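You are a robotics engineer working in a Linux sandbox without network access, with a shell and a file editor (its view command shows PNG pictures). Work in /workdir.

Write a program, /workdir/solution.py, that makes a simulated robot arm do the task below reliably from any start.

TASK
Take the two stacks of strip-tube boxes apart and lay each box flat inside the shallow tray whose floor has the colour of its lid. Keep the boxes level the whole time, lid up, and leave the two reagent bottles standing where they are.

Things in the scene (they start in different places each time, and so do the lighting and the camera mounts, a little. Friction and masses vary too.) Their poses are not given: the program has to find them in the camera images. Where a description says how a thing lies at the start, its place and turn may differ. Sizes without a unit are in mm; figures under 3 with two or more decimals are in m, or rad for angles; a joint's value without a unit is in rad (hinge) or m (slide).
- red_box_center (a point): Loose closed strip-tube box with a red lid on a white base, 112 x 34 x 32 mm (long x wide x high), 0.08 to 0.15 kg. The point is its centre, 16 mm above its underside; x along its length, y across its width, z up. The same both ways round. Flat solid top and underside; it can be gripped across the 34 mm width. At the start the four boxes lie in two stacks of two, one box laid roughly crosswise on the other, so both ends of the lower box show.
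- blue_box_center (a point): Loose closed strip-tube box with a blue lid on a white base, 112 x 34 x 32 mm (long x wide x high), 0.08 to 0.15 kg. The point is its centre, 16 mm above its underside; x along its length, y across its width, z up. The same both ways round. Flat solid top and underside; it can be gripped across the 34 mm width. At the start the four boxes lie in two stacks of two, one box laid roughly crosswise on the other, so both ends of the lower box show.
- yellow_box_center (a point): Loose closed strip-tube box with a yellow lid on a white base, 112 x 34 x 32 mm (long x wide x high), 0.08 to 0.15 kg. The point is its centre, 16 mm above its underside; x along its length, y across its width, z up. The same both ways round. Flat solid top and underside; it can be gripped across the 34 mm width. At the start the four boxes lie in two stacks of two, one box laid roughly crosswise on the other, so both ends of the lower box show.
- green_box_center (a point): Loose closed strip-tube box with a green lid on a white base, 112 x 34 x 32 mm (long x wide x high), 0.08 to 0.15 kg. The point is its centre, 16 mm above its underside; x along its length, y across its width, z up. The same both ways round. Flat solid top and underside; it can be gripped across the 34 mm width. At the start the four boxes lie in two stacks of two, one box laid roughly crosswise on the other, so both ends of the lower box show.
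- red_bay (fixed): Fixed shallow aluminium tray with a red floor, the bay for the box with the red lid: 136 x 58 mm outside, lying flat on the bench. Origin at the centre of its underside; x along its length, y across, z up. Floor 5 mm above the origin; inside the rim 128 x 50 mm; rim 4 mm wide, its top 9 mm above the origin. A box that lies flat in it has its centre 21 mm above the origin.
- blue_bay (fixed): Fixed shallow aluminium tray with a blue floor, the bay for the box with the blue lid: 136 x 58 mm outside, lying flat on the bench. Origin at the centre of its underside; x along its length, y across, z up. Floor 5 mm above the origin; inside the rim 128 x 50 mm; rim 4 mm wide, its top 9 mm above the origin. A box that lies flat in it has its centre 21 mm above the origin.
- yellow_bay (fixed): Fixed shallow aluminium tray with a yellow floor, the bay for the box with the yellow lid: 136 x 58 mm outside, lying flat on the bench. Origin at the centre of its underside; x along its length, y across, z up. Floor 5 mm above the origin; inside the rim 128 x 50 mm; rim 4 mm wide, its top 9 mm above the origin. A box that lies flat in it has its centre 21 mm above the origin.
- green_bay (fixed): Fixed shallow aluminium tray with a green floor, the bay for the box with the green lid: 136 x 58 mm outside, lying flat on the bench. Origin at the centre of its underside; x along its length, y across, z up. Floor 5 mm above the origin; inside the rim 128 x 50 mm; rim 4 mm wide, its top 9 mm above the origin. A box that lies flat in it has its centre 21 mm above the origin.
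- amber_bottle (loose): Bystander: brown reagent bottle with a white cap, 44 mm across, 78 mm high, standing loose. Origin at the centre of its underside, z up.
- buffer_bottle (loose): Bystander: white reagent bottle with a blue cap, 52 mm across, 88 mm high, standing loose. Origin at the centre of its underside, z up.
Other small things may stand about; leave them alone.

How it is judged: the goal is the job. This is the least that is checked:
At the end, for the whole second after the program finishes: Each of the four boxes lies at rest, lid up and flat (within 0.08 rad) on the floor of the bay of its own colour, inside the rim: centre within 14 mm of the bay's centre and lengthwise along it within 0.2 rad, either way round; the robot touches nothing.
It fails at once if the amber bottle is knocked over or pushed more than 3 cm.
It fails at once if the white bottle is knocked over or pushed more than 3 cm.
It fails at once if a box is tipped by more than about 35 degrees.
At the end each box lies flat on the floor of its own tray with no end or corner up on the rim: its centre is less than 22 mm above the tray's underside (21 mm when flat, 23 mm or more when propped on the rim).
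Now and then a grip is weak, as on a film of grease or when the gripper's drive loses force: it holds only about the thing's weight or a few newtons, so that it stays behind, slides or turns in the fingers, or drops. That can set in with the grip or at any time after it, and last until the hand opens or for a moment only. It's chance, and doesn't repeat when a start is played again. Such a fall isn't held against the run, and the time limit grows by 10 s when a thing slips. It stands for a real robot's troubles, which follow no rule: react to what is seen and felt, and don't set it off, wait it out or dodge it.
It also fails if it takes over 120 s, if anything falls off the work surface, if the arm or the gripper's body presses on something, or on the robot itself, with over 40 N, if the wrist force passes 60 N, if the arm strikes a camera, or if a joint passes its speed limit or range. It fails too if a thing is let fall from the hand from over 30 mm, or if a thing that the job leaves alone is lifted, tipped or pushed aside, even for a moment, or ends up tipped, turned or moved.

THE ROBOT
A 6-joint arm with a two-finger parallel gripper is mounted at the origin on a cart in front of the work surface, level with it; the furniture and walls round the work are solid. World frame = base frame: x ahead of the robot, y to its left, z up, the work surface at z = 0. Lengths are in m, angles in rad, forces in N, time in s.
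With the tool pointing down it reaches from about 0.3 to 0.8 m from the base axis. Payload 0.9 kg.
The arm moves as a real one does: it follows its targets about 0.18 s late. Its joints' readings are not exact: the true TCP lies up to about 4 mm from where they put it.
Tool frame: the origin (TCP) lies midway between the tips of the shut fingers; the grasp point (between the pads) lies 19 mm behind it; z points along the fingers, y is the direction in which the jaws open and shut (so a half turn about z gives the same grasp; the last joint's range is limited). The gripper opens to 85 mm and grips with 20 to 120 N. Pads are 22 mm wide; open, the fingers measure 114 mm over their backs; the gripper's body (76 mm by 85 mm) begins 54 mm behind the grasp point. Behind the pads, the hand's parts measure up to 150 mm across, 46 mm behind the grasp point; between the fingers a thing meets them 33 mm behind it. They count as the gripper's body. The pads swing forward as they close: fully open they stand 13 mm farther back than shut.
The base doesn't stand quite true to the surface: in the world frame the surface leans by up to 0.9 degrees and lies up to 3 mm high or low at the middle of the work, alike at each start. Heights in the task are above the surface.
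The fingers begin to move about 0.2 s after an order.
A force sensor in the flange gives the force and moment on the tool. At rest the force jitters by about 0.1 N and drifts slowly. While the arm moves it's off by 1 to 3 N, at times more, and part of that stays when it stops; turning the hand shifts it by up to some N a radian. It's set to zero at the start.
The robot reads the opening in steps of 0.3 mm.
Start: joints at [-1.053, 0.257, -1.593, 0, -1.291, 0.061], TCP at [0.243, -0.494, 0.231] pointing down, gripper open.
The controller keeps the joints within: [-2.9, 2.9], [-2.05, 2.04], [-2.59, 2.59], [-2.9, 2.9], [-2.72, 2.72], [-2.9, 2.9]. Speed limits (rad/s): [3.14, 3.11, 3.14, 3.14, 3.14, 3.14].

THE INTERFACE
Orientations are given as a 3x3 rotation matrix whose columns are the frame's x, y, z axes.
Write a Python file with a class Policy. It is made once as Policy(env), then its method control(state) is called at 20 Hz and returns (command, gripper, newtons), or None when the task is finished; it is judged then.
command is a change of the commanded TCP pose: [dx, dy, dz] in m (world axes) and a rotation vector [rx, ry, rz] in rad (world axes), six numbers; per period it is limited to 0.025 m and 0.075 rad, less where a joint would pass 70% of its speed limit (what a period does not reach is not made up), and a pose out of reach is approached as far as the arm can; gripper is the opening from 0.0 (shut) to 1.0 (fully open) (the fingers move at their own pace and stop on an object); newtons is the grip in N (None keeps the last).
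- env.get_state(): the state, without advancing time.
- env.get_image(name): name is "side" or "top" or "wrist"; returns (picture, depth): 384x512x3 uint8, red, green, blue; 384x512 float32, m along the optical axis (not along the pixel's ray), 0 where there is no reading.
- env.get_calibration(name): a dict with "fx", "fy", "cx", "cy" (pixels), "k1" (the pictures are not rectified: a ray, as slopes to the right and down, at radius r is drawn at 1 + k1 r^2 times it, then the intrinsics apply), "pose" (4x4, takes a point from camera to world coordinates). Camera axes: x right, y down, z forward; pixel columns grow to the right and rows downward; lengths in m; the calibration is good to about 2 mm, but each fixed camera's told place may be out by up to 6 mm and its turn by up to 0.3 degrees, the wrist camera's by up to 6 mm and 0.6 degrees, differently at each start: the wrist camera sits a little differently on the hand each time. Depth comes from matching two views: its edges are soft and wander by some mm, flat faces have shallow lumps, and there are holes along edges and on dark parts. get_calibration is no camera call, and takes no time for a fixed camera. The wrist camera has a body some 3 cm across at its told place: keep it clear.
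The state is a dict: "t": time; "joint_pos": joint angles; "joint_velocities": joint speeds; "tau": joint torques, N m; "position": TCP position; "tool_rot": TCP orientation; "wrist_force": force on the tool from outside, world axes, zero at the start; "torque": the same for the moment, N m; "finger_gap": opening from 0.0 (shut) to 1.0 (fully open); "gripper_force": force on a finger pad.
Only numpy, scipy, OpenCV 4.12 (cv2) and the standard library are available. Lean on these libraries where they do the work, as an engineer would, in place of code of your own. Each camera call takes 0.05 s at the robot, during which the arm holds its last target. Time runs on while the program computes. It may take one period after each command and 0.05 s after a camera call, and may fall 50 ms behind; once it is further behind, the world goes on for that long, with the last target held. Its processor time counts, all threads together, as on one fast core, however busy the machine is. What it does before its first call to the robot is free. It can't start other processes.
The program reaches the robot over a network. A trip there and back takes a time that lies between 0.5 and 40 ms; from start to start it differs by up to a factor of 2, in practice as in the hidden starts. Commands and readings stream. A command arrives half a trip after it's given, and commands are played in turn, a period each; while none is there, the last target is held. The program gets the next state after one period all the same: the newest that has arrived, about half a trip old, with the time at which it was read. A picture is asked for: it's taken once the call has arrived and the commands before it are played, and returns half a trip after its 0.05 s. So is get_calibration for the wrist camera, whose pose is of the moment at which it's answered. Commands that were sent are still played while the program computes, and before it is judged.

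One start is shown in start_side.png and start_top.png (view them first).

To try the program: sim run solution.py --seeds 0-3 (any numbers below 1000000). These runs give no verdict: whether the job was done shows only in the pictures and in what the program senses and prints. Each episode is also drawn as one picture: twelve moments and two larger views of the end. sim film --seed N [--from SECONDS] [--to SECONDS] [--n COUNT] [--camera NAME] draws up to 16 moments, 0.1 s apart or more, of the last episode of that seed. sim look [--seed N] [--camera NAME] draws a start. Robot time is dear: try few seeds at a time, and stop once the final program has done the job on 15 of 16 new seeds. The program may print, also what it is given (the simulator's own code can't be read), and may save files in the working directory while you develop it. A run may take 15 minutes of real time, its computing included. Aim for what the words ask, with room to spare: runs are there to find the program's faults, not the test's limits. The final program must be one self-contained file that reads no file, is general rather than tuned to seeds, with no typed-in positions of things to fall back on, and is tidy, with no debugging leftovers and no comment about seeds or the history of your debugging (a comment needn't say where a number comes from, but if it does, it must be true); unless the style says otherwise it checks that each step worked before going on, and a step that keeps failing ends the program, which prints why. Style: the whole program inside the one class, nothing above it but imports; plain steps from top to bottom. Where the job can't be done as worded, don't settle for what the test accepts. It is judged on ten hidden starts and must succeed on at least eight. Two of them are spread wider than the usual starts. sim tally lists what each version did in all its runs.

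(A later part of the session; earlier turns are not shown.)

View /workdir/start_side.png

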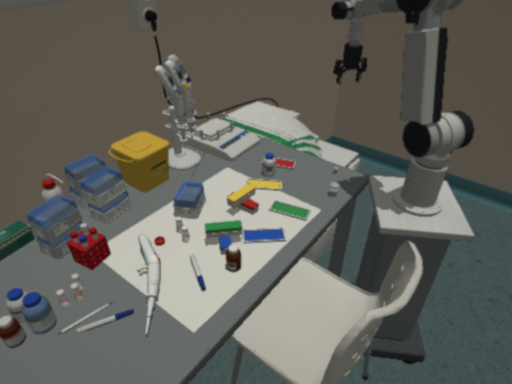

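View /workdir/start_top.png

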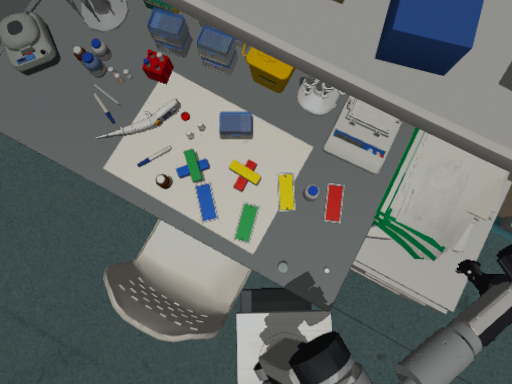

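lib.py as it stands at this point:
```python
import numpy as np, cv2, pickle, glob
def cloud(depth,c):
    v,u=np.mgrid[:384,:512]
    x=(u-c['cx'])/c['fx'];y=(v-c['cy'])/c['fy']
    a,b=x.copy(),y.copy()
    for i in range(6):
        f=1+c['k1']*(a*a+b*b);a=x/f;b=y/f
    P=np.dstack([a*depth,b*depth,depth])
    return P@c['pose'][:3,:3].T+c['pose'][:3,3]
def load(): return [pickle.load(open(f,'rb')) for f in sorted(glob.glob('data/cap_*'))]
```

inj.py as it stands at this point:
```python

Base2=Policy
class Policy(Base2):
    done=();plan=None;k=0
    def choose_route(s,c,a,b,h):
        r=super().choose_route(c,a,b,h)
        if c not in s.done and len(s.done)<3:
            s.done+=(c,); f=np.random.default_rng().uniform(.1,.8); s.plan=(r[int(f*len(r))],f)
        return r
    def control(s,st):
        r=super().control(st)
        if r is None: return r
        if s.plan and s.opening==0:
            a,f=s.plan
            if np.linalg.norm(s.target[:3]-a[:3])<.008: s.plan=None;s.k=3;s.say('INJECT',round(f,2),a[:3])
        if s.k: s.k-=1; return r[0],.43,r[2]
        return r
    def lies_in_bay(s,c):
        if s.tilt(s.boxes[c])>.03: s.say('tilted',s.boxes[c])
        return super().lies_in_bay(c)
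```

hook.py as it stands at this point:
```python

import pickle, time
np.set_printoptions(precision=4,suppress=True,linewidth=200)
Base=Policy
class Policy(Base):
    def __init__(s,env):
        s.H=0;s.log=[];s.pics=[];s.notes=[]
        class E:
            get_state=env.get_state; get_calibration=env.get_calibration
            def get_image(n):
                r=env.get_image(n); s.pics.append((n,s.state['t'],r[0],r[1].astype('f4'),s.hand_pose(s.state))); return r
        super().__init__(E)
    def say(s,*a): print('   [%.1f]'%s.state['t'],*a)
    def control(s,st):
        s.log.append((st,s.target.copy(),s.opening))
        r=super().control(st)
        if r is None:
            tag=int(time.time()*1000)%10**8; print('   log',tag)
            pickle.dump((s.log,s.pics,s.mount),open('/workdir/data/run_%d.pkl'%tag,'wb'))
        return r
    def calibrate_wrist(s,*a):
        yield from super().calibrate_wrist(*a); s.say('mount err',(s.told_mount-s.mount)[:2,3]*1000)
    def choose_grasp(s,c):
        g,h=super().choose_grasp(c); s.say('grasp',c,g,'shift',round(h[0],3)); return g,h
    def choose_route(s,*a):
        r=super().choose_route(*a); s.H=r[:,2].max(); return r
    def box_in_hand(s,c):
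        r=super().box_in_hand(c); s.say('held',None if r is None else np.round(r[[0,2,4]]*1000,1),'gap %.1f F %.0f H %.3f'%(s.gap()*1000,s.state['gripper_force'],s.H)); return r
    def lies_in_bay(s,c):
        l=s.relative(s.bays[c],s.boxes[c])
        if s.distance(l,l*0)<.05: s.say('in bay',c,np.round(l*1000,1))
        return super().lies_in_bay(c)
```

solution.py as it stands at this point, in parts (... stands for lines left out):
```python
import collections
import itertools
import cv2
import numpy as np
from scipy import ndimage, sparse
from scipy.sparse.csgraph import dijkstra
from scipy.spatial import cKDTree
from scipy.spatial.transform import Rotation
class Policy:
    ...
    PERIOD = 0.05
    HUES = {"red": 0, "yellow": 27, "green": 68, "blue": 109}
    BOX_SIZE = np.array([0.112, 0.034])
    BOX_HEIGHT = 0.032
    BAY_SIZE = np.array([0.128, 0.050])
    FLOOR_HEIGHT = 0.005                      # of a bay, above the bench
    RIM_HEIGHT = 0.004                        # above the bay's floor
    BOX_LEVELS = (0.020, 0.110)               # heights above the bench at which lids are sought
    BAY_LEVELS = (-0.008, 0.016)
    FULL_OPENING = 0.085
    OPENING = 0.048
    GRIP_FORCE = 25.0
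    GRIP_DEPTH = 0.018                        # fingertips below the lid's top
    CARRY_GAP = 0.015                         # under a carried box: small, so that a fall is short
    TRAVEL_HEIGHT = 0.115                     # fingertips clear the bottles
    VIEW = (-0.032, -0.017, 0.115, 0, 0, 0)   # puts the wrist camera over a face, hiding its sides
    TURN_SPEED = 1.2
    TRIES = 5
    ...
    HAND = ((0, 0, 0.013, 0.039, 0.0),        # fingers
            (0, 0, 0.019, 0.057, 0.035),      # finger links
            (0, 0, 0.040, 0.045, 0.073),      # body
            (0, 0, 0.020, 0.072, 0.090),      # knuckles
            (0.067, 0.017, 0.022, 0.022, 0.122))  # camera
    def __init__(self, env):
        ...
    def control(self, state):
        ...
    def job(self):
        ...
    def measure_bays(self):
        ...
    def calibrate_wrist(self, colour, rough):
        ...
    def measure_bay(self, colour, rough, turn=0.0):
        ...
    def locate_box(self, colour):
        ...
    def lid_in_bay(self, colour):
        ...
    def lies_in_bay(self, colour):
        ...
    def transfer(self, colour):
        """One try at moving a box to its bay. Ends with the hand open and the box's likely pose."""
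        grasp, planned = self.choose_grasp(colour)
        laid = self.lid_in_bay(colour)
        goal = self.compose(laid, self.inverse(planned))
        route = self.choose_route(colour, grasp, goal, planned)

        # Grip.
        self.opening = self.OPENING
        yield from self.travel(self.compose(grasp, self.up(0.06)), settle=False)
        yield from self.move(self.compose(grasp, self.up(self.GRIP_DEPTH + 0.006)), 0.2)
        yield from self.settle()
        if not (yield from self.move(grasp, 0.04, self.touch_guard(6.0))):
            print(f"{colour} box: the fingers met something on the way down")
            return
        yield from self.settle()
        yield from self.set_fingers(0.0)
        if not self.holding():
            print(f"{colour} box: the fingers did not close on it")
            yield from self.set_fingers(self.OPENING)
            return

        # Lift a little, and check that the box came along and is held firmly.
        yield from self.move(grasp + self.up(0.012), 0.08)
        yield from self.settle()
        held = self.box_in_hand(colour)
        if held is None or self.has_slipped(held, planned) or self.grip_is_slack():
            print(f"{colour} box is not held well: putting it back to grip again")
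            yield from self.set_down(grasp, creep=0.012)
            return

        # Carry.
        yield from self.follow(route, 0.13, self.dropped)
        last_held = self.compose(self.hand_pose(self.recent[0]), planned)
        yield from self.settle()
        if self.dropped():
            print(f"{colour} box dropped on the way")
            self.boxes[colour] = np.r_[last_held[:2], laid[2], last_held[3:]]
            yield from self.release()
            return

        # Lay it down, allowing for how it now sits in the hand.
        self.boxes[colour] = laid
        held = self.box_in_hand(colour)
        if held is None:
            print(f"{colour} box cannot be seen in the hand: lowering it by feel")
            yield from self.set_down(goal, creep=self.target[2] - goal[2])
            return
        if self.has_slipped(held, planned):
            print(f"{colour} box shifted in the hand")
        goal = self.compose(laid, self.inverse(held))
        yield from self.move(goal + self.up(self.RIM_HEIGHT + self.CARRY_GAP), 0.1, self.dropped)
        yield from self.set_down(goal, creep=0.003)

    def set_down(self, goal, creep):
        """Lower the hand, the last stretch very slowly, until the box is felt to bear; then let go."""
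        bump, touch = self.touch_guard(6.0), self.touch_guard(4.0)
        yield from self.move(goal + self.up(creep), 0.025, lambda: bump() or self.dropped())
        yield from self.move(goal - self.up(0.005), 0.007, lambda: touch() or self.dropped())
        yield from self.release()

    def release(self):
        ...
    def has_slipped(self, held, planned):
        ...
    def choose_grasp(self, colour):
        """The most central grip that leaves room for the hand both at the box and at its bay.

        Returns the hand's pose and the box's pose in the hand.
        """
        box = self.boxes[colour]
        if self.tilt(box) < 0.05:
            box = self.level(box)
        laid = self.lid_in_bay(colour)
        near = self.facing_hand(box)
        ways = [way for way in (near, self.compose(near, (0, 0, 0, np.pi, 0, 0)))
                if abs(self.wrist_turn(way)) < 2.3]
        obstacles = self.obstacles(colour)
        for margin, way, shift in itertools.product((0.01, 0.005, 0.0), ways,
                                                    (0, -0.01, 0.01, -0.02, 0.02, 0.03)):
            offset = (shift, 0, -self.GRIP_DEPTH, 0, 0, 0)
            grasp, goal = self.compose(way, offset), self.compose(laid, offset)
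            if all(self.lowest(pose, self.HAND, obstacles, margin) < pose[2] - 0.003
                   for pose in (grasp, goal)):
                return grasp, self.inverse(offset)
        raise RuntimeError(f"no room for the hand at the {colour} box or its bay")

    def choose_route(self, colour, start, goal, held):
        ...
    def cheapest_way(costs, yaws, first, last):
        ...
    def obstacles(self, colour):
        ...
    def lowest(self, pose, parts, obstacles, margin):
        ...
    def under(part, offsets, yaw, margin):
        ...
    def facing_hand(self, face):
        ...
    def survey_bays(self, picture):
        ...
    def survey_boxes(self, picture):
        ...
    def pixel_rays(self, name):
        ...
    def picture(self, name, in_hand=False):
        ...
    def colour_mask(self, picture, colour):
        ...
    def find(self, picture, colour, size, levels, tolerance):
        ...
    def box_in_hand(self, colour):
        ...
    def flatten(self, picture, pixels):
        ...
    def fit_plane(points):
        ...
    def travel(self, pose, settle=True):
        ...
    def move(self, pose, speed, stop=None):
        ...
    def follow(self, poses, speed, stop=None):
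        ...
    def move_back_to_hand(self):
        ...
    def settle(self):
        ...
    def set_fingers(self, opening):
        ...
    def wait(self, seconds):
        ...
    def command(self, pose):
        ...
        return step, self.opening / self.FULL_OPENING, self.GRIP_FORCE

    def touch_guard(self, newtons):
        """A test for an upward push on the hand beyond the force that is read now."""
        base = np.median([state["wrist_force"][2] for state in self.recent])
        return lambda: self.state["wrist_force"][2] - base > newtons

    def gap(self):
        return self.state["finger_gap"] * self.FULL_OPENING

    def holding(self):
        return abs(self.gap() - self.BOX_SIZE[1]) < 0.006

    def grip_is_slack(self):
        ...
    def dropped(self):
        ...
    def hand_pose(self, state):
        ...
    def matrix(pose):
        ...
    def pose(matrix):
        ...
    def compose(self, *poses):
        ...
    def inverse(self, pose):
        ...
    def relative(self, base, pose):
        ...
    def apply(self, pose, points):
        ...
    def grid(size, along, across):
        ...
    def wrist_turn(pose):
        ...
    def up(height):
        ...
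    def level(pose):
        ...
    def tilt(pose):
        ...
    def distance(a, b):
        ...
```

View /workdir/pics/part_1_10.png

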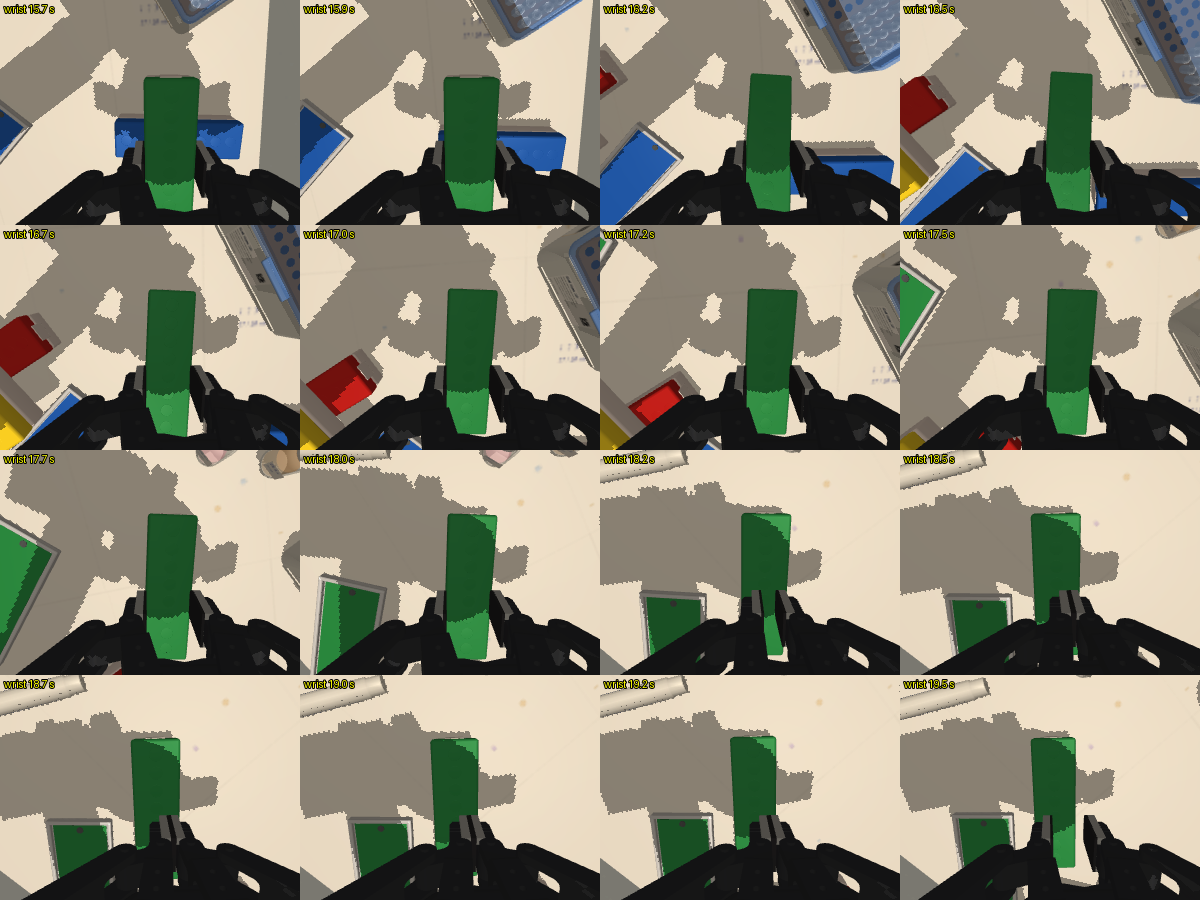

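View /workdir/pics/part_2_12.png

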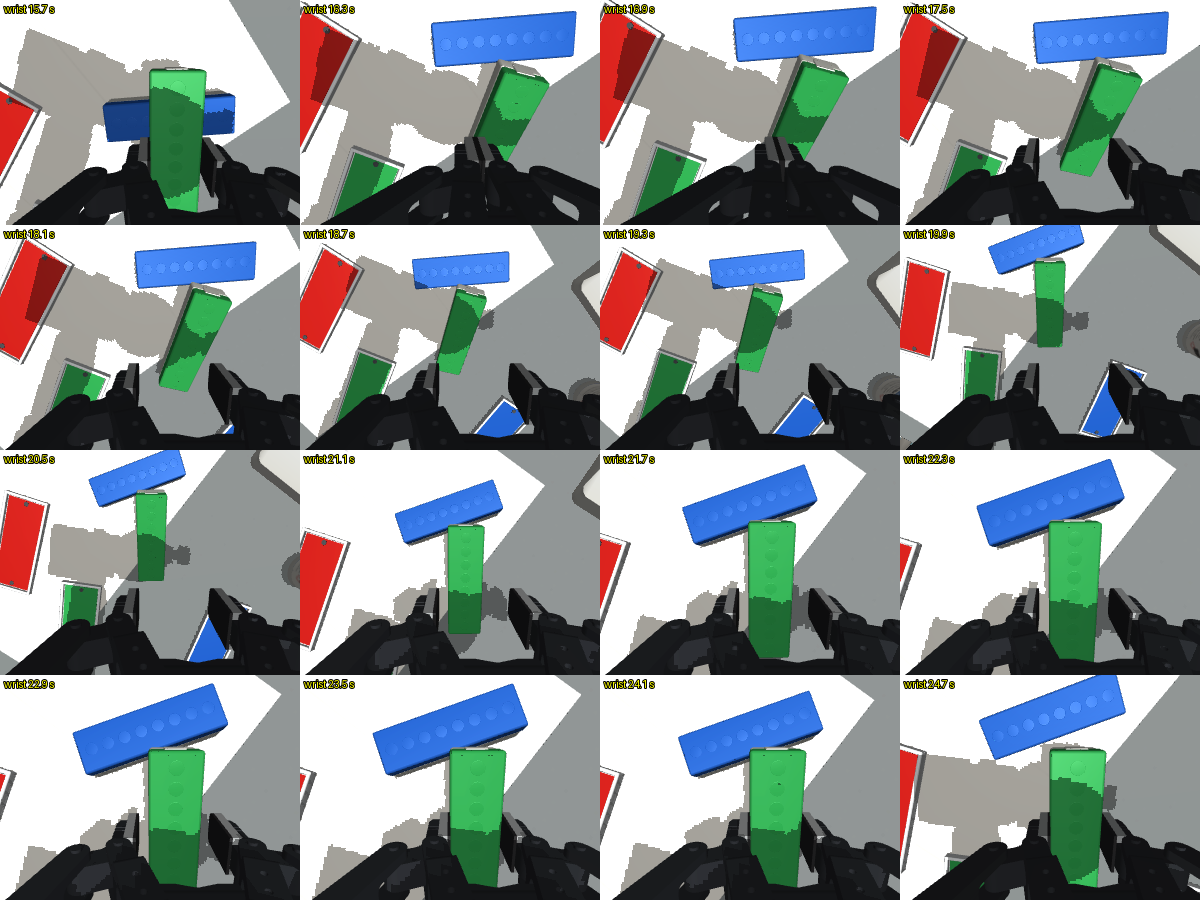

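```bash
cd /workdir; cat > ed.py <<'E'
s=open('solution.py').read()
def rep(a,b):
    global s
    assert s.count(a)==1,(s.count(a),a)
    s=s.replace(a,b)
def span(a,b,new):
    global s
    i=s.index(a);j=s.index(b,i);s=s[:i]+new+s[j:]
span("        # Carry.","        # Lay it down",'''        # Carry.
        yield from self.carry(colour, route, planned)
        if self.dropped():
            print(f"{colour} box dropped on the way")
            yield from self.release()
            return

''')
rep('''        if self.has_slipped(held, planned):
            print(f"{colour} box shifted in the hand")
''','')
rep('''    def set_down(''','''    def carry(self, colour, route, planned):
        """Follow the route. If the grip is felt to change, halt, look, and allow for any sag."""
        sag = 0.0
        for _ in range(self.TRIES):
            arrived = yield from self.follow(route + self.up(sag), 0.13, self.grip_guard())
            # Note where the box would lie, had it fallen just before the halt.
            self.boxes[colour] = self.compose(self.hand_pose(self.recent[0]), planned)
            self.boxes[colour][2] = self.lid_in_bay(colour)[2]
            yield from self.settle()
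            if arrived or self.dropped():
                return
            held = self.box_in_hand(colour)
            if held is None:
                sag = 0.04
            else:
                sag = max(0, planned[2] - held[2]) + abs(np.sin(held[4])) * self.BOX_SIZE[0] / 2
            print(f"{colour} box: the grip changed on the way, sag {sag * 1000:.0f} mm")
            route = route[np.argmin(np.abs(route - self.target) @ [1, 1, 0, 0.05, 0, 0]):]
        raise RuntimeError(f"the grip on the {colour} box keeps changing")

    def set_down(''')
rep('''    def gap(self):''','''    def grip_guard(self):
        """A test for the pads losing force or moving, compared with now."""
        force, gap = self.state["gripper_force"], self.gap()
        return lambda: (self.dropped() or self.state["gripper_force"] < 0.7 * force - 1
                        or abs(self.gap() - gap) > 0.001)

    def gap(self):''')
open('solution.py','w').write(s)
E
python3 ed.py; sed -i 's/s.k=3/s.k=2/; s/return r\[0\],.43/return r[0],.41/' inj.py; cat solution.py hook.py inj.py > devinj.py; sim run devinj.py --seeds 13-14; cat solution.py
```

```text
seed 13: ran (90.4 s, 0.46 s of it while the program computed)
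  peaks (forces smoothed over 0.04 s; joint_speed as a share of its limit): {'wrist_N': 12.86, 'joint_speed': 0.5}
  printed:
       [4.4] mount err [ 1.3666 -4.3439]
       [11.0] grasp green [ 0.6363 -0.0018  0.0527  0.3388  0.      0.    ] shift 0.0
       [14.6] held [-0.6 17.3  0. ] gap 33.2 F 27 H 0.068
       [16.7] INJECT 0.64 [0.4964 0.1742 0.0399]
    green box dropped on the way
       [21.0] grasp green [0.4915 0.1733 0.0184 0.1676 0.     0.    ] shift 0.0
       [24.8] held [-0.8 17.3  0. ] gap 33.2 F 25 H 0.041
       [26.5] held [-0.6 17.3  0. ] gap 33.2 F 25 H 0.041
       [30.5] in bay green [ 1.4 -0.8 31.8  3.6 -0.   2.9]
    green box lies in its bay
       [31.9] grasp yellow [ 0.6309  0.224   0.0505 -0.0555  0.      0.    ] shift 0.0
       [35.6] held [-0.6 17.5  0. ] gap 33.2 F 27 H 0.068
       [37.0] INJECT 0.69 [0.5137 0.1519 0.0418]
    yellow box dropped on the way
       [41.2] tilted [ 0.5103  0.1524  0.0405  0.1721 -0.008  -0.2911]
       [41.2] grasp yellow [ 0.5113  0.1473  0.0233  0.1721 -0.008  -0.2911] shift 0.0
       [45.0] held [-0.6 17.5  0. ] gap 33.2 F 27 H 0.042
       [46.4] held [-0.6 17.5  0. ] gap 33.2 F 27 H 0.042
       [50.3] in bay yellow [ 0.8 -1.4 31.8 -3.2  0.1  1.7]
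    yellow box lies in its bay
       [52.4] grasp red [0.6339 0.2228 0.0184 1.5763 0.     0.    ] shift 0.0
       [56.3] held [-0.4 17.1  0. ] gap 33.2 F 27 H 0.068
       [59.2] INJECT 0.57 [ 0.5548 -0.0757  0.0444]
    red box dropped on the way
       [64.0] grasp red [ 0.5549 -0.0765  0.0202  1.3507  0.      0.    ] shift 0.0
       [67.8] held [ 0.3 17.5  0. ] gap 33.2 F 27 H 0.045
       [70.5] held [ 0.2 17.5  0. ] gap 33.2 F 28 H 0.045
       [74.5] in bay red [ 1.2 -0.7 31.8  6.3  0.8 -2.1]
    red box lies in its bay
       [76.4] grasp blue [ 0.6387 -0.0022  0.0207 -1.2382  0.      0.    ] shift 0.0
       [80.3] held [-0.9 17.6  0. ] gap 33.2 F 27 H 0.044
       [83.3] held [-0.9 17.6  0. ] gap 33.2 F 27 H 0.044
       [87.2] in bay blue [ 1.1 -0.7 31.7  4.6  1.9  4. ]
    blue box lies in its bay
       [88.9] in bay green [ 1.3 -0.7 31.6 12.1 -0.1  3. ]
    green box lies in its bay
    All four boxes lie in their bays
       log 14961924
seed 14: ran (98.1 s, 0.53 s of it while the program computed)
  peaks (forces smoothed over 0.04 s; joint_speed as a share of its limit): {'wrist_N': 12.89, 'joint_speed': 0.43}
  printed:
       [4.4] mount err [-1.5036 -1.3411]
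       [11.1] grasp green [ 0.6792 -0.0169  0.0512 -1.3531  0.      0.    ] shift 0.0
       [14.8] held [-2.  17.4  0. ] gap 33.2 F 26 H 0.066
       [16.2] INJECT 0.33 [0.5369 0.0231 0.0408]
    green box dropped on the way
       [20.3] grasp green [ 0.5485  0.0277  0.0181 -1.1078  0.      0.    ] shift 0.0
       [24.2] held [-1.4 17.5  0. ] gap 33.2 F 25 H 0.041
       [27.8] held [-0.8 17.5  0. ] gap 33.2 F 25 H 0.041
       [31.8] in bay green [ 0.9 -0.2 31.9 -1.7  0.7 -0.6]
    green box lies in its bay
       [33.3] grasp yellow [ 0.6373  0.1073  0.0497 -0.2178  0.      0.    ] shift 0.0
       [37.1] held [-0.5 17.5  0. ] gap 33.2 F 26 H 0.065
       [39.7] INJECT 0.68 [ 0.5049 -0.0892  0.042 ]
    yellow box dropped on the way
       [43.8] grasp yellow [ 0.4959 -0.109   0.0173 -0.0746  0.      0.    ] shift 0.0
       [47.6] held [-0.2 17.3  0. ] gap 33.2 F 26 H 0.043
       [49.5] held [-0.2 17.3  0. ] gap 33.2 F 26 H 0.043
       [53.5] in bay yellow [ 0.3 -0.4 31.8  0.7  0.5 -0.7]
    yellow box lies in its bay
       [55.4] grasp blue [ 0.6859 -0.0127  0.0189  0.1542  0.      0.    ] shift 0.0
       [59.2] held [-0.4 17.5  0. ] gap 33.2 F 26 H 0.041
       [59.7] INJECT 0.21 [ 0.6463 -0.0227  0.0394]
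    blue box dropped on the way
       [62.8] grasp blue [ 0.646  -0.0217  0.0192  0.1237  0.      0.    ] shift 0.0
       [66.6] held [-0.3 17.1  0. ] gap 33.2 F 26 H 0.041
       [69.3] held [-0.2 17.   0. ] gap 33.5 F 18 H 0.041
       [73.6] in bay blue [ 0.4 -0.8 31.9 -5.6  0.3  4.7]
    blue box lies in its bay
       [75.7] grasp red [0.6335 0.1025 0.0176 1.4687 0.     0.    ] shift 0.0
       [79.5] held [0.3 6.7 0. ] gap 33.5 F 5 H 0.041
    red box is not held well: putting it back to grip again
       [84.2] grasp red [0.6334 0.1025 0.018  1.4671 0.     0.    ] shift 0.0
       [88.1] held [ 0.3 16.8  0. ] gap 33.2 F 25 H 0.041
       [91.3] held [ 0.4 16.8  0. ] gap 33.2 F 25 H 0.041
       [95.3] in bay red [ 0.6 -0.8 31.9  1.8  1.5  0.4]
    red box lies in its bay
       [96.6] in bay blue [ 0.9 -0.2 31.7  0.4  0.8  1.6]
    blue box lies in its bay
    All four boxes lie in their bays
       log 14970858
seed 13 drawn, picture: /workdir/pics/film_32_13.png
seed 14 drawn, picture: /workdir/pics/film_32_14.png
2 run
import collections
import itertools

import cv2
import numpy as np
from scipy import ndimage, sparse
from scipy.sparse.csgraph import dijkstra
from scipy.spatial import cKDTree
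from scipy.spatial.transform import Rotation


class Policy:
    """Unstacks four strip-tube boxes and lays each in the bay of its colour.

    The top camera finds everything roughly; the wrist camera measures each bay, each box
    before the grip, the box in the hand, and the box once it is laid down.

    A pose is (x, y, z, yaw, pitch, roll). The pose of a box is that of its lid's top, the pose
    of a bay that of its floor. The hand's frame is the tool frame turned over, so that its z
    points up as theirs does. Methods that move the robot are generators of commands.
    """

    PERIOD = 0.05
    HUES = {"red": 0, "yellow": 27, "green": 68, "blue": 109}
    BOX_SIZE = np.array([0.112, 0.034])
    BOX_HEIGHT = 0.032
    BAY_SIZE = np.array([0.128, 0.050])
    FLOOR_HEIGHT = 0.005                      # of a bay, above the bench
    RIM_HEIGHT = 0.004                        # above the bay's floor
    BOX_LEVELS = (0.020, 0.110)               # heights above the bench at which lids are sought
    BAY_LEVELS = (-0.008, 0.016)

    FULL_OPENING = 0.085
    OPENING = 0.048
    GRIP_FORCE = 25.0
    GRIP_DEPTH = 0.018                        # fingertips below the lid's top
    CARRY_GAP = 0.015                         # under a carried box: small, so that a fall is short
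    TRAVEL_HEIGHT = 0.115                     # fingertips clear the bottles
    VIEW = (-0.032, -0.017, 0.115, 0, 0, 0)   # puts the wrist camera over a face, hiding its sides
    TURN_SPEED = 1.2
    TRIES = 5

    # Parts of the hand, as (centre x, centre y, half size x, half size y, underside) in its frame.
    HAND = ((0, 0, 0.013, 0.039, 0.0),        # fingers
            (0, 0, 0.019, 0.057, 0.035),      # finger links
            (0, 0, 0.040, 0.045, 0.073),      # body
            (0, 0, 0.020, 0.072, 0.090),      # knuckles
            (0.067, 0.017, 0.022, 0.022, 0.122))  # camera

    def __init__(self, env):
        self.env = env
        self.state = env.get_state()
        self.recent = collections.deque([self.state], maxlen=5)
        self.home = self.hand_pose(self.state)
        self.target = self.home.copy()
        self.opening = self.FULL_OPENING
        told = env.get_calibration("wrist")["pose"]
        self.told_mount = np.linalg.inv(self.matrix(self.home)) @ told
        self.mount = self.told_mount.copy()
        self.rays = {name: self.pixel_rays(name) for name in ("top", "wrist")}
        self.boxes, self.bays = {}, {}
        self.top_error = np.zeros(3)
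        self.clutter = self.bench = None
        self.steps = self.job()

    def control(self, state):
        self.state = state
        self.recent.append(state)
        try:
            return next(self.steps, None)
        except RuntimeError as reason:
            print(f"Stopped: {reason}")
            return None

    # ---------------------------------------------------------------- the job

    def job(self):
        # 1. Find everything from above, then measure the bays from close by.
        overview = self.picture("top")
        self.survey_bays(overview)
        self.survey_boxes(overview)
        yield from self.measure_bays()

        # 2. Move the boxes, upper ones first. A box is done once it is seen flat in its bay.
        todo = sorted(self.HUES, key=lambda colour: -self.boxes[colour][2])
        tries = dict.fromkeys(self.HUES, 0)
        while todo:
            colour = todo[0]
            yield from self.locate_box(colour)
            if self.lies_in_bay(colour):
                print(f"{colour} box lies in its bay")
                todo.pop(0)
                continue
            if tries[colour] == self.TRIES:
                raise RuntimeError(f"the {colour} box is not in its bay after {self.TRIES} tries")
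            if tries[colour]:
                # A box that went astray may have struck finished ones: check those again.
                todo += [other for other in self.HUES if other not in todo
                         and self.distance(self.boxes[other], self.boxes[colour]) < 0.14]
            tries[colour] += 1
            yield from self.transfer(colour)
        print("All four boxes lie in their bays")

    def measure_bays(self):
        rough = dict(self.bays)
        order = sorted(rough, key=lambda colour: self.distance(rough[colour], self.home))
        yield from self.calibrate_wrist(order[0], rough[order[0]])
        for colour in order:
            self.bays[colour] = yield from self.measure_bay(colour, rough[colour])
        # Bring what the top camera saw into line with the wrist camera.
        self.top_error = np.mean([rough[c][:3] - self.bays[c][:3] for c in order], axis=0)
        for colour in self.boxes:
            self.boxes[colour][:3] -= self.top_error
        self.clutter -= self.top_error

    def calibrate_wrist(self, colour, rough):
        """Find the wrist camera's sideways mounting error: it turns with the hand, a bay doesn't."""
        seen, turns = [], []
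        for turn in (-np.copysign(np.pi / 2, self.wrist_turn(rough)), 0):
            seen.append((yield from self.measure_bay(colour, rough, turn))[:2])
            turns.append(self.matrix(self.hand_pose(self.state))[:2, :2])
        error = np.linalg.solve(turns[0] - turns[1], seen[0] - seen[1])
        if np.linalg.norm(error) > 0.015:
            raise RuntimeError("two views of the same bay disagree")
        self.mount[:2, 3] -= error

    def measure_bay(self, colour, rough, turn=0.0):
        yield from self.travel(self.compose(rough, (0, 0, 0, turn, 0, 0), self.VIEW))
        for _ in range(self.TRIES):
            bay = self.find(self.picture("wrist"), colour, self.BAY_SIZE, self.BAY_LEVELS, 0.008)
            if bay is not None and self.distance(bay, rough) < 0.04:
                return bay
            yield from self.wait(0.1)
        raise RuntimeError(f"the wrist camera does not find the {colour} bay")

    def locate_box(self, colour):
        """Measure a box from straight above; if it isn't where expected, ask the top camera."""
        for _ in range(self.TRIES):
            expected = self.level(self.boxes[colour])
            yield from self.travel(self.compose(self.facing_hand(expected), self.VIEW))
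            box = self.find(self.picture("wrist"), colour, self.BOX_SIZE, self.BOX_LEVELS, 0.008)
            if box is None:
                print(f"{colour} box is not below the hand: looking from above")
                yield from self.travel(self.home)
                self.survey_boxes(self.picture("top"))
                continue
            self.boxes[colour] = box
            if self.distance(box, expected) < 0.025:
                return
        raise RuntimeError(f"the {colour} box is nowhere to be seen lid up")

    def lid_in_bay(self, colour):
        return self.level(self.bays[colour]) + self.up(self.BOX_HEIGHT)

    def lies_in_bay(self, colour):
        lid = self.relative(self.bays[colour], self.boxes[colour])
        corners = self.apply(lid, self.grid(self.BOX_SIZE, 2, 2))
        return (np.all(np.abs(corners[:, :2]) < self.BAY_SIZE / 2 - 0.001)
                and abs(lid[2] - self.BOX_HEIGHT) < 0.002 and self.tilt(lid) < 0.03)

    def transfer(self, colour):
        """One try at moving a box to its bay. Ends with the hand open and the box's likely pose."""
        grasp, planned = self.choose_grasp(colour)
        laid = self.lid_in_bay(colour)
        goal = self.compose(laid, self.inverse(planned))
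        route = self.choose_route(colour, grasp, goal, planned)

        # Grip.
        self.opening = self.OPENING
        yield from self.travel(self.compose(grasp, self.up(0.06)), settle=False)
        yield from self.move(self.compose(grasp, self.up(self.GRIP_DEPTH + 0.006)), 0.2)
        yield from self.settle()
        if not (yield from self.move(grasp, 0.04, self.touch_guard(6.0))):
            print(f"{colour} box: the fingers met something on the way down")
            return
        yield from self.settle()
        yield from self.set_fingers(0.0)
        if not self.holding():
            print(f"{colour} box: the fingers did not close on it")
            yield from self.set_fingers(self.OPENING)
            return

        # Lift a little, and check that the box came along and is held firmly.
        yield from self.move(grasp + self.up(0.012), 0.08)
        yield from self.settle()
        held = self.box_in_hand(colour)
        if held is None or self.has_slipped(held, planned) or self.grip_is_slack():
            print(f"{colour} box is not held well: putting it back to grip again")
            yield from self.set_down(grasp, creep=0.012)
            return

        # Carry.
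        yield from self.carry(colour, route, planned)
        if self.dropped():
            print(f"{colour} box dropped on the way")
            yield from self.release()
            return

        # Lay it down, allowing for how it now sits in the hand.
        self.boxes[colour] = laid
        held = self.box_in_hand(colour)
        if held is None:
            print(f"{colour} box cannot be seen in the hand: lowering it by feel")
            yield from self.set_down(goal, creep=self.target[2] - goal[2])
            return
        goal = self.compose(laid, self.inverse(held))
        yield from self.move(goal + self.up(self.RIM_HEIGHT + self.CARRY_GAP), 0.1, self.dropped)
        yield from self.set_down(goal, creep=0.003)

    def carry(self, colour, route, planned):
        """Follow the route. If the grip is felt to change, halt, look, and allow for any sag."""
        sag = 0.0
        for _ in range(self.TRIES):
            arrived = yield from self.follow(route + self.up(sag), 0.13, self.grip_guard())
            # Note where the box would lie, had it fallen just before the halt.
            self.boxes[colour] = self.compose(self.hand_pose(self.recent[0]), planned)
            self.boxes[colour][2] = self.lid_in_bay(colour)[2]
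            yield from self.settle()
            if arrived or self.dropped():
                return
            held = self.box_in_hand(colour)
< truncated lines 309-419 >
...e way[-1] != first:
            way.append(before[way[-1]])
        return cells[way[::-1]]

    def obstacles(self, colour):
        """Points on everything that stands on the bench, except the given box."""
        lids = [self.apply(box, self.grid(self.BOX_SIZE, 15, 5))
                for other, box in self.boxes.items() if other != colour]
        return np.vstack([self.clutter, *lids])

    def lowest(self, pose, parts, obstacles, margin):
        """The lowest height of the hand at which its parts, widened by a margin, clear the points."""
        near = obstacles[np.all(np.abs(obstacles[:, :2] - pose[:2]) < 0.13, axis=1)]
        return max(near[self.under(part, near[:, :2] - pose[:2], pose[3], margin), 2].max(initial=-np.inf)
                   - part[4] for part in parts)

    @staticmethod
    def under(part, offsets, yaw, margin):
        """Which of the horizontal offsets from the hand lie under one of its parts."""
        local = offsets @ [[np.cos(yaw), -np.sin(yaw)], [np.sin(yaw), np.cos(yaw)]]
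        return np.all(np.abs(local - part[:2]) < np.add(part[2:4], margin), axis=-1)

    def facing_hand(self, face):
        """Of a face's two equal poses, the one that turns the hand less without twisting the wrist."""
        ways = [way for way in (face, self.compose(face, (0, 0, 0, np.pi, 0, 0)))
                if abs(self.wrist_turn(way)) < 2.0]
        return min(ways, key=lambda way: abs(way[3] - self.target[3]))

    # ---------------------------------------------------------------- seeing

    def survey_bays(self, picture):
        for colour in self.HUES:
            bay = self.find(picture, colour, self.BAY_SIZE, self.BAY_LEVELS, 0.016)
            if bay is None:
                raise RuntimeError(f"the top camera does not find the {colour} bay")
            self.bays[colour] = self.level(bay)

    def survey_boxes(self, picture):
        """From a top picture, note the boxes, the extent of the bench and what else stands on it."""
        points, heights = picture["points"], picture["heights"]
        spread = cv2.morphologyEx(np.nan_to_num(points[..., 2]).astype(np.float32),
                                  cv2.MORPH_GRADIENT, np.ones((3, 3)))
        nearby = (np.linalg.norm(points[..., :2], axis=2) < 0.95) & (spread < 0.1)
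        self.bench = cKDTree(points[nearby & (heights > -0.01) & (heights < 0.12)][:, :2])
        raised = cv2.medianBlur((heights > 0.009).astype(np.uint8), 3) > 0
        clutter = points[nearby & raised & (heights < 0.4)]
        for bay in self.bays.values():
            local = self.apply(self.inverse(bay), clutter)
            clutter = clutter[np.any(np.abs(local) > np.r_[self.BAY_SIZE / 2 + 0.012, 0.018], axis=1)]
        for colour in self.HUES:
            box = self.find(picture, colour, self.BOX_SIZE, self.BOX_LEVELS, 0.016)
            if box is not None:
                self.boxes[colour] = self.level(box)
            if colour not in self.boxes:
                raise RuntimeError(f"the top camera does not find the {colour} box")
            # Drop the box's own points, and those that its soft edges smear along the rays.
            into_lid = self.inverse(self.boxes[colour])
            local, eye = self.apply(into_lid, clutter), self.apply(into_lid, picture["eye"])
            smeared = eye + (local - eye) * eye[2] / (eye[2] - local[:, 2:])
            own = [np.all(np.abs(p[:, :2]) < self.BOX_SIZE / 2 + 0.014, axis=1) for p in (local, smeared)]
            clutter = clutter[~(own[0] | own[1])]
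        self.clutter = clutter

    def pixel_rays(self, name):
        camera = self.env.get_calibration(name)
        intrinsics = np.array([[camera["fx"], 0, camera["cx"]], [0, camera["fy"], camera["cy"]], [0, 0, 1]])
        slopes = cv2.initInverseRectificationMap(intrinsics, np.array([camera["k1"], 0, 0, 0]),
                                                 np.eye(3), np.eye(3), (512, 384), cv2.CV_32FC1)
        return np.dstack([*slopes, np.ones((384, 512))])

    def picture(self, name, in_hand=False):
        """Colours, rays and points of one picture, in the world's frame or in the hand's."""
        rgb, depth = self.env.get_image(name)
        if in_hand:
            camera = self.mount
        elif name == "wrist":
            camera = self.env.get_calibration(name)["pose"] @ np.linalg.inv(self.told_mount) @ self.mount
        else:
            camera = self.env.get_calibration(name)["pose"].copy()
            camera[:3, 3] -= self.top_error
        rays = cv2.transform(self.rays[name], camera[:3, :3])
        points = camera[:3, 3] + rays * np.where(depth > 0, depth, np.nan)[..., None]
        picture = {"hsv": cv2.cvtColor(rgb, cv2.COLOR_RGB2HSV), "eye": camera[:3, 3],
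                   "rays": rays, "points": points}
        if not in_hand:
            sample = points[::4, ::4].reshape(-1, 3)
            bench = sample[(np.abs(sample[:, 2]) < 0.025) & (np.linalg.norm(sample, axis=1) < 0.9)]
            if len(bench) < 100:
                raise RuntimeError(f"the {name} camera does not see the bench")
            origin, normal = self.fit_plane(bench)
            picture["heights"] = (points - origin) @ normal
        return picture

    def colour_mask(self, picture, colour):
        hue, saturation, value = cv2.split(picture["hsv"])
        off_hue = np.abs((hue.astype(np.int16) - self.HUES[colour] + 90) % 180 - 90)
        return (off_hue < 14) & (saturation > 95) & (value > 25)

    def find(self, picture, colour, size, levels, tolerance):
        """The pose of the coloured rectangle that best matches a size, or None.

        It may show as two patches, as a lid does with a box across it.
        """
        coloured = self.colour_mask(picture, colour)
        mask = coloured & (picture["heights"] > levels[0]) & (picture["heights"] < levels[1])
        count, labels, stats, _ = cv2.connectedComponentsWithStats(mask.astype(np.uint8))
        patches = [np.nonzero(labels == i) for i in range(1, count) if stats[i, cv2.CC_STAT_AREA] > 25]
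        centres = [picture["points"][patch].mean(axis=0) for patch in patches]
        best, least = None, tolerance
        for i, j in itertools.combinations_with_replacement(range(len(patches)), 2):
            if self.distance(centres[i], centres[j]) > size[0] or np.linalg.norm(centres[i]) > 0.86:
                continue
            pixels = patches[i] if i == j else tuple(np.hstack([patches[i], patches[j]]))
            plane, outline = self.flatten(picture, pixels)
            centre, sides, angle = cv2.minAreaRect(outline.astype(np.float32))
            misfit = np.abs(np.sort(sides)[::-1] - size).max()
            if misfit < least:
                yaw = np.radians(angle) + (np.pi / 2 if sides[0] < sides[1] else 0)
                best, least = self.compose(plane, (*centre, 0, yaw, 0, 0)), misfit
        if best is not None and abs(self.wrist_turn(best)) > np.pi / 2:
            best = self.compose(best, (0, 0, 0, np.pi, 0, 0))
        return best

    def box_in_hand(self, colour):
        """The held box's pose in the hand, from the end of its lid that the camera sees, or None."""
        if not self.holding():
            return None
        picture = self.picture("wrist", in_hand=True)
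        x, y, z = np.moveaxis(picture["points"], 2, 0)
        mask = self.colour_mask(picture, colour) & (np.abs(y) < 0.02) & (x > -0.01) & (z > -0.018)
        mask = cv2.morphologyEx(mask.astype(np.uint8), cv2.MORPH_OPEN, np.ones((3, 3)))
        if mask.sum() < 1000:
            return None
        plane, outline = self.flatten(picture, np.nonzero(mask))
        end = np.percentile(outline[:, 0], 99.7)
        x, _, z, _, pitch, _ = self.compose(plane, (end - self.BOX_SIZE[0] / 2, 0, 0, 0, 0, 0))
        if abs(pitch) < 0.03:
            z, pitch = plane[2], 0.0
        return np.array([x, 0, z, 0, pitch, 0])       # the pads fix the other three

    def flatten(self, picture, pixels):
        """The plane of a patch, and where in that plane the rays of its pixels land."""
        points, rays = picture["points"][pixels], picture["rays"][pixels]
        origin, normal = self.fit_plane(points)
        rays = rays[np.abs((points - origin) @ normal) < 0.012]
        hits = picture["eye"] + rays * ((origin - picture["eye"]) @ normal / (rays @ normal))[:, None]
        plane = np.r_[origin, 0, np.arctan2(normal[0], normal[2]), -np.arcsin(normal[1])]
        return plane, self.apply(self.inverse(plane), hits)[:, :2]

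    @staticmethod
    def fit_plane(points):
        """A point on, and the upward normal of, the plane on which most of the points lie."""
        points = points[::len(points) // 3000 + 1]
        design = np.c_[points[:, :2], np.ones(len(points))]
        plane = np.array([0, 0, np.median(points[:, 2])])
        for _ in range(5):
            errors = np.abs(design @ plane - points[:, 2])
            inliers = errors <= 2.5 * np.median(errors)
            plane = np.linalg.lstsq(design[inliers], points[inliers, 2], rcond=None)[0]
        normal = np.r_[-plane[:2], 1]
        return points[inliers].mean(axis=0), normal / np.linalg.norm(normal)

    # ---------------------------------------------------------------- moving and feeling

    def travel(self, pose, settle=True):
        """Move the empty hand, first rising clear of everything on the bench."""
        if self.target[2] < self.TRAVEL_HEIGHT:
            yield from self.move(np.r_[self.target[:2], self.TRAVEL_HEIGHT, self.target[3:]], 0.25)
        yield from self.move(np.r_[pose[:2], max(pose[2], self.TRAVEL_HEIGHT), pose[3:]], 0.36)
        if settle:
            yield from self.settle()

    def move(self, pose, speed, stop=None):
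        return (yield from self.follow([pose], speed, stop))

    def follow(self, poses, speed, stop=None):
        """Pass through poses with a ramped speed. Returns False, halted, if stop() comes true."""
        poses = np.vstack([self.target, poses])
        legs = np.diff(poses, axis=0)
        durations = np.maximum(np.linalg.norm(legs[:, :3], axis=1) / speed,
                               np.linalg.norm(legs[:, 3:], axis=1) / self.TURN_SPEED)
        times = np.r_[0, np.cumsum(durations + 1e-6)]
        ramp = 2 if speed < 0.07 else 6
        pace = np.convolve(np.ones(int(np.ceil(times[-1] / self.PERIOD))), np.ones(ramp))
        for time in np.cumsum(pace) / pace.sum() * times[-1]:
            if stop and stop():
                yield from self.move_back_to_hand()
                return False
            yield self.command(np.array([np.interp(time, times, axis) for axis in poses.T]))
        return True

    def move_back_to_hand(self):
        """Take back the lead that the target has on the arm, as far as one period allows."""
        lead = self.target[:3] - self.state["position"]
        yield self.command(self.target - np.r_[lead * min(1, 0.01 / (np.linalg.norm(lead) + 1e-9)), 0, 0, 0])

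    def settle(self):
        """Wait for the arm to come to rest, and make up for motion that the controller cut short."""
        goal = self.target.copy()
        for _ in range(3):
            yield from self.wait(0.2)
            for _ in range(20):
                if np.abs(self.state["joint_velocities"]).max() < 0.012:
                    break
                yield from self.wait(self.PERIOD)
            error = np.abs(self.hand_pose(self.state) - goal)
            if error[:3].max() < 0.003 and error[3:].max() < 0.015:
                return
            self.target = self.hand_pose(self.state)
            yield from self.move(goal, 0.1)

    def set_fingers(self, opening):
        self.opening = opening
        yield from self.wait(0.35)
        for _ in range(20):
            before = self.gap()
            yield from self.wait(0.1)
            if abs(self.gap() - before) < 0.0005:
                return

    def wait(self, seconds):
        for _ in range(round(seconds / self.PERIOD)):
            yield self.command(self.target)

    def command(self, pose):
        turn = Rotation.from_euler("ZYX", pose[3:]) * Rotation.from_euler("ZYX", self.target[3:]).inv()
        step = np.r_[pose[:3] - self.target[:3], turn.as_rotvec()]
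        self.target = pose.copy()
        return step, self.opening / self.FULL_OPENING, self.GRIP_FORCE

    def touch_guard(self, newtons):
        """A test for an upward push on the hand beyond the force that is read now."""
        base = np.median([state["wrist_force"][2] for state in self.recent])
        return lambda: self.state["wrist_force"][2] - base > newtons

    def grip_guard(self):
        """A test for the pads losing force or moving, compared with now."""
        force, gap = self.state["gripper_force"], self.gap()
        return lambda: (self.dropped() or self.state["gripper_force"] < 0.7 * force - 1
                        or abs(self.gap() - gap) > 0.001)

    def gap(self):
        return self.state["finger_gap"] * self.FULL_OPENING

    def holding(self):
        return abs(self.gap() - self.BOX_SIZE[1]) < 0.006

    def grip_is_slack(self):
        return self.state["gripper_force"] < 0.7 * self.GRIP_FORCE

    def dropped(self):
        return self.gap() < self.BOX_SIZE[1] - 0.006

    def hand_pose(self, state):
        hand = np.eye(4)
        hand[:3, :3] = state["tool_rot"] * [1, -1, -1]
        hand[:3, 3] = state["position"]
        return self.pose(hand)

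    # ---------------------------------------------------------------- geometry

    @staticmethod
    def matrix(pose):
        matrix = np.eye(4)
        matrix[:3, :3] = Rotation.from_euler("ZYX", pose[3:]).as_matrix()
        matrix[:3, 3] = pose[:3]
        return matrix

    @staticmethod
    def pose(matrix):
        return np.r_[matrix[:3, 3], Rotation.from_matrix(matrix[:3, :3]).as_euler("ZYX")]

    def compose(self, *poses):
        return self.pose(np.linalg.multi_dot([self.matrix(pose) for pose in poses]))

    def inverse(self, pose):
        return self.pose(np.linalg.inv(self.matrix(pose)))

    def relative(self, base, pose):
        return self.compose(self.inverse(base), pose)

    def apply(self, pose, points):
        return points @ self.matrix(pose)[:3, :3].T + pose[:3]

    @staticmethod
    def grid(size, along, across):
        """Points that span a rectangle, in its frame."""
        x, y = np.meshgrid(np.linspace(-0.5, 0.5, along), np.linspace(-0.5, 0.5, across))
        return np.c_[x.ravel() * size[0], y.ravel() * size[1], np.zeros(x.size)]

    @staticmethod
    def wrist_turn(pose):
        """About the angle of the last joint with the hand in this pose."""
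        return pose[3] - np.arctan2(pose[1], pose[0])

    @staticmethod
    def up(height):
        return np.array([0, 0, height, 0, 0, 0])

    @staticmethod
    def level(pose):
        return np.r_[pose[:4], 0, 0]

    @staticmethod
    def tilt(pose):
        return np.hypot(pose[4], pose[5])

    @staticmethod
    def distance(a, b):
        return np.linalg.norm(a[:2] - b[:2])
```

```bash
cd /workdir; cp solution.py old.py; cat > ed.py <<'E'
s=open('solution.py').read()
def rep(a,b):
    global s
    assert s.count(a)==1,(s.count(a),a)
    s=s.replace(a,b)
def span(a,b,new):
    global s
    i=s.index(a);j=s.index(b,i);s=s[:i]+new+s[j:]
rep('{"red": 0, "yellow": 27, "green": 68, "blue": 109}','{"red": 0, "yellow": 27, "green": 67, "blue": 109}')
rep("(off_hue < 14) & (saturation > 95)","(off_hue < 10) & (saturation > 90)")
rep('''        overview = self.picture("top")
        self.survey_bays(overview)
        self.survey_boxes(overview)
''','''        yield from self.find_everything()
''')
rep('''    def measure_bays(self):''','''    def find_everything(self):
        for _ in range(self.TRIES):
            self.survey()
            missing = [f"{colour} {kind}" for kind, found in (("bay", self.bays), ("box", self.boxes))
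                       for colour in self.HUES if colour not in found]
            if not missing:
                return
            yield from self.wait(0.1)
        raise RuntimeError(f"the top camera does not find: {', '.join(missing)}")

    def measure_bays(self):''')
rep('self.survey_boxes(self.picture("top"))','self.survey()')
span("    def survey_bays","        points, heights = picture",'''    def survey(self):
        """From a top picture, note the boxes, and the bays that are not known yet."""
        picture = self.picture("top")
        for colour in self.HUES:
            box = self.find(picture, colour, self.BOX_SIZE, self.BOX_LEVELS, 0.02)
            if box is not None:
                self.boxes[colour] = self.level(box)
            bay = self.find(picture, colour, self.BAY_SIZE, self.BAY_LEVELS, 0.02)
            if bay is not None:
                self.bays.setdefault(colour, self.level(bay))
        self.map_clutter(picture)

    def map_clutter(self, picture):
        """Note the extent of the bench, and what stands on it besides the boxes and bays."""
''')
span('''        for colour in self.HUES:
            box = self.find(picture, colour, self.BOX_SIZE, self.BOX_LEVELS, 0.016)''',"            # Drop the box's own","        for box in self.boxes.values():\n")
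rep("into_lid = self.inverse(self.boxes[colour])","into_lid = self.inverse(box)")
span('        """The pose of the coloured rectangle',"    def box_in_hand",'''        """The pose of the coloured rectangle that best matches a size, or None.

        It may show as two patches, as a lid does with a box across it. Paler things rank lower.
        """
        heights = picture["heights"]
        mask = self.colour_mask(picture, colour) & (heights > levels[0]) & (heights < levels[1])
        count, labels, stats, _ = cv2.connectedComponentsWithStats(mask.astype(np.uint8))
        patches = [np.nonzero(labels == i) for i in range(1, count) if stats[i, cv2.CC_STAT_AREA] > 20]
        centres = [picture["points"][patch].mean(axis=0) for patch in patches]
        matches = []
        for i, j in itertools.combinations_with_replacement(range(len(patches)), 2):
            if (self.distance(centres[i], centres[j]) > size[0] or abs(centres[i][2] - centres[j][2]) > 0.012
                    or np.linalg.norm(centres[i] + centres[j]) / 2 > 0.83):
                continue
            pixels = patches[i] if i == j else tuple(np.hstack([patches[i], patches[j]]))
            plane, outline = self.flatten(picture, pixels)
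            centre, sides, angle = cv2.minAreaRect(outline.astype(np.float32))
            misfit = np.abs(np.sort(sides)[::-1] - size).max()
            if misfit < tolerance:
                yaw = np.radians(angle) + (np.pi / 2 if sides[0] < sides[1] else 0)
                paleness = 1 - np.median(picture["hsv"][pixels][:, 1]) / 255
                matches.append((misfit + 0.08 * paleness, self.compose(plane, (*centre, 0, yaw, 0, 0))))
        if not matches:
            return None
        _, best = min(matches, key=lambda match: match[0])
        return best if abs(self.wrist_turn(best)) <= np.pi / 2 else self.half_turn(best)

''')
s=s.replace("self.compose(near, (0, 0, 0, np.pi, 0, 0))","self.half_turn(near)").replace("self.compose(face, (0, 0, 0, np.pi, 0, 0))","self.half_turn(face)")
rep('''self.half_turn(near))
                if''','self.half_turn(near)) if')
rep('''self.half_turn(face))
                if''','self.half_turn(face)) if')
rep('''    def relative(self, base, pose):
        return self.compose(self.inverse(base), pose)
''','''    def half_turn(self, pose):
        return self.compose(pose, (0, 0, 0, np.pi, 0, 0))
''')
rep("self.relative(self.bays[colour], self.boxes[colour])","self.compose(self.inverse(self.bays[colour]), self.boxes[colour])")
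open('solution.py','w').write(s)
E
python3 ed.py; sed -i 's/s.relative(s.bays\[c\],/s.compose(s.inverse(s.bays[c]),/' hook.py
cat > off2.py <<'E'
from lib import *
from solution import Policy
class Env:
    def __init__(s,d,f): s.d=d;s.f=f
    def get_state(s): return s.d['state']
    def get_calibration(s,n): return s.d[n][1]
    def get_image(s,n): im,dp=s.d[n][0]; return np.clip(s.f(im.astype(float)),0,255).astype('u1'),dp
F=dict(same=lambda x:x,dark=lambda x:x*.5,bright=lambda x:x*1.5,warm=lambda x:x*[1.12,1,.85],cold=lambda x:x*[.86,1,1.14],haze=lambda x:x+25,vivid=lambda x:(x-20)*1.2)
for k,d in enumerate(load()):
    out=[]
    for n,f in F.items():
        p=Policy(Env(d,f));p.survey()
        if n=='same': ref=p
        try: out.append('%s %.0f'%(n,1000*max(max(p.distance(p.boxes[c],ref.boxes[c]),p.distance(p.bays[c],ref.bays[c])) for c in p.HUES)))
        except KeyError as e: out.append(n+' MISSING'+str(e))
    B=sorted(ref.boxes.values(),key=lambda b:b[2])
    print(k,out,'stack offs',[round(1000*min(ref.distance(a,b) for b in B[2:])) for a in B[:2]])
# colour statistics of saturated pixels in saved wrist pictures
st={c:[] for c in Policy.HUES}
for f in glob.glob('data/run_*'):
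    for n,t,im,dp,hp in pickle.load(open(f,'rb'))[1]:
        if n=='wrist':
            h=cv2.cvtColor(im,cv2.COLOR_RGB2HSV)[90:200,260:290].reshape(-1,3).astype(int)
            for c,h0 in Policy.HUES.items():
                o=(h[:,0]-h0+90)%180-90;m=(abs(o)<18)&(h[:,1]>60)
                if m.mean()>.97: st[c].append([*np.percentile(o[m],[2,98]),np.percentile(h[m,1],2),np.percentile(h[m,2],2)])
for c,v in st.items(): print(c,len(v),np.min(v,0),np.max(v,0))
E
python3 off2.py
```

```text
0 ['same 0', 'dark 0', 'bright 0', "warm MISSING'yellow'", 'cold 652', 'haze 1', 'vivid 1'] stack offs [0, 3]
1 ['same 0', 'dark 0', 'bright 0', 'warm 1', 'cold 626', 'haze 1', 'vivid 626'] stack offs [2, 10]
2 ['same 0', 'dark 0', 'bright 0', 'warm 4', 'cold 263', 'haze 4', 'vivid 264'] stack offs [2, 5]
3 ['same 0', 'dark 0', 'bright 0', 'warm 2', 'cold 176', 'haze 2', 'vivid 1'] stack offs [8, 4]
4 ['same 0', 'dark 0', 'bright 0', 'warm 2', 'cold 331', 'haze 2', 'vivid 1'] stack offs [2, 3]
5 ['same 0', 'dark 627', 'bright 0', 'warm 2', 'cold 396', 'haze 1', 'vivid 1'] stack offs [7, 8]
6 ['same 0', 'dark 0', 'bright 0', 'warm 1', "cold MISSING'yellow'", 'haze 2', 'vivid 1'] stack offs [6, 2]
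7 ['same 0', 'dark 0', 'bright 0', 'warm 2', 'cold 652', 'haze 2', 'vivid 652'] stack offs [5, 3]
8 ['same 0', 'dark 0', 'bright 0', 'warm 2', 'cold 506', 'haze 2', 'vivid 8'] stack offs [3, 1]
9 ['same 0', 'dark 0', 'bright 0', 'warm 2', "cold MISSING'yellow'", 'haze 196', 'vivid 5'] stack offs [3, 3]
10 ['same 0', 'dark 0', 'bright 0', 'warm 2', 'cold 744', 'haze 1', 'vivid 744'] stack offs [5, 1]
11 ['same 0', 'dark 1', 'bright 2', 'warm 3', 'cold 747', 'haze 1', 'vivid 2'] stack offs [3, 6]
red 42 [-2.  1. 89. 66.] [  0.   4. 198. 167.]
yellow 51 [ -6.    -3.   108.1   83.98] [  3.   5. 185. 194.]
green 42 [-4.    1.   94.74 46.  ] [  1.     5.   157.98 136.  ]
blue 45 [-3.  0. 96. 65.] [  0.   3. 188. 179.]
```

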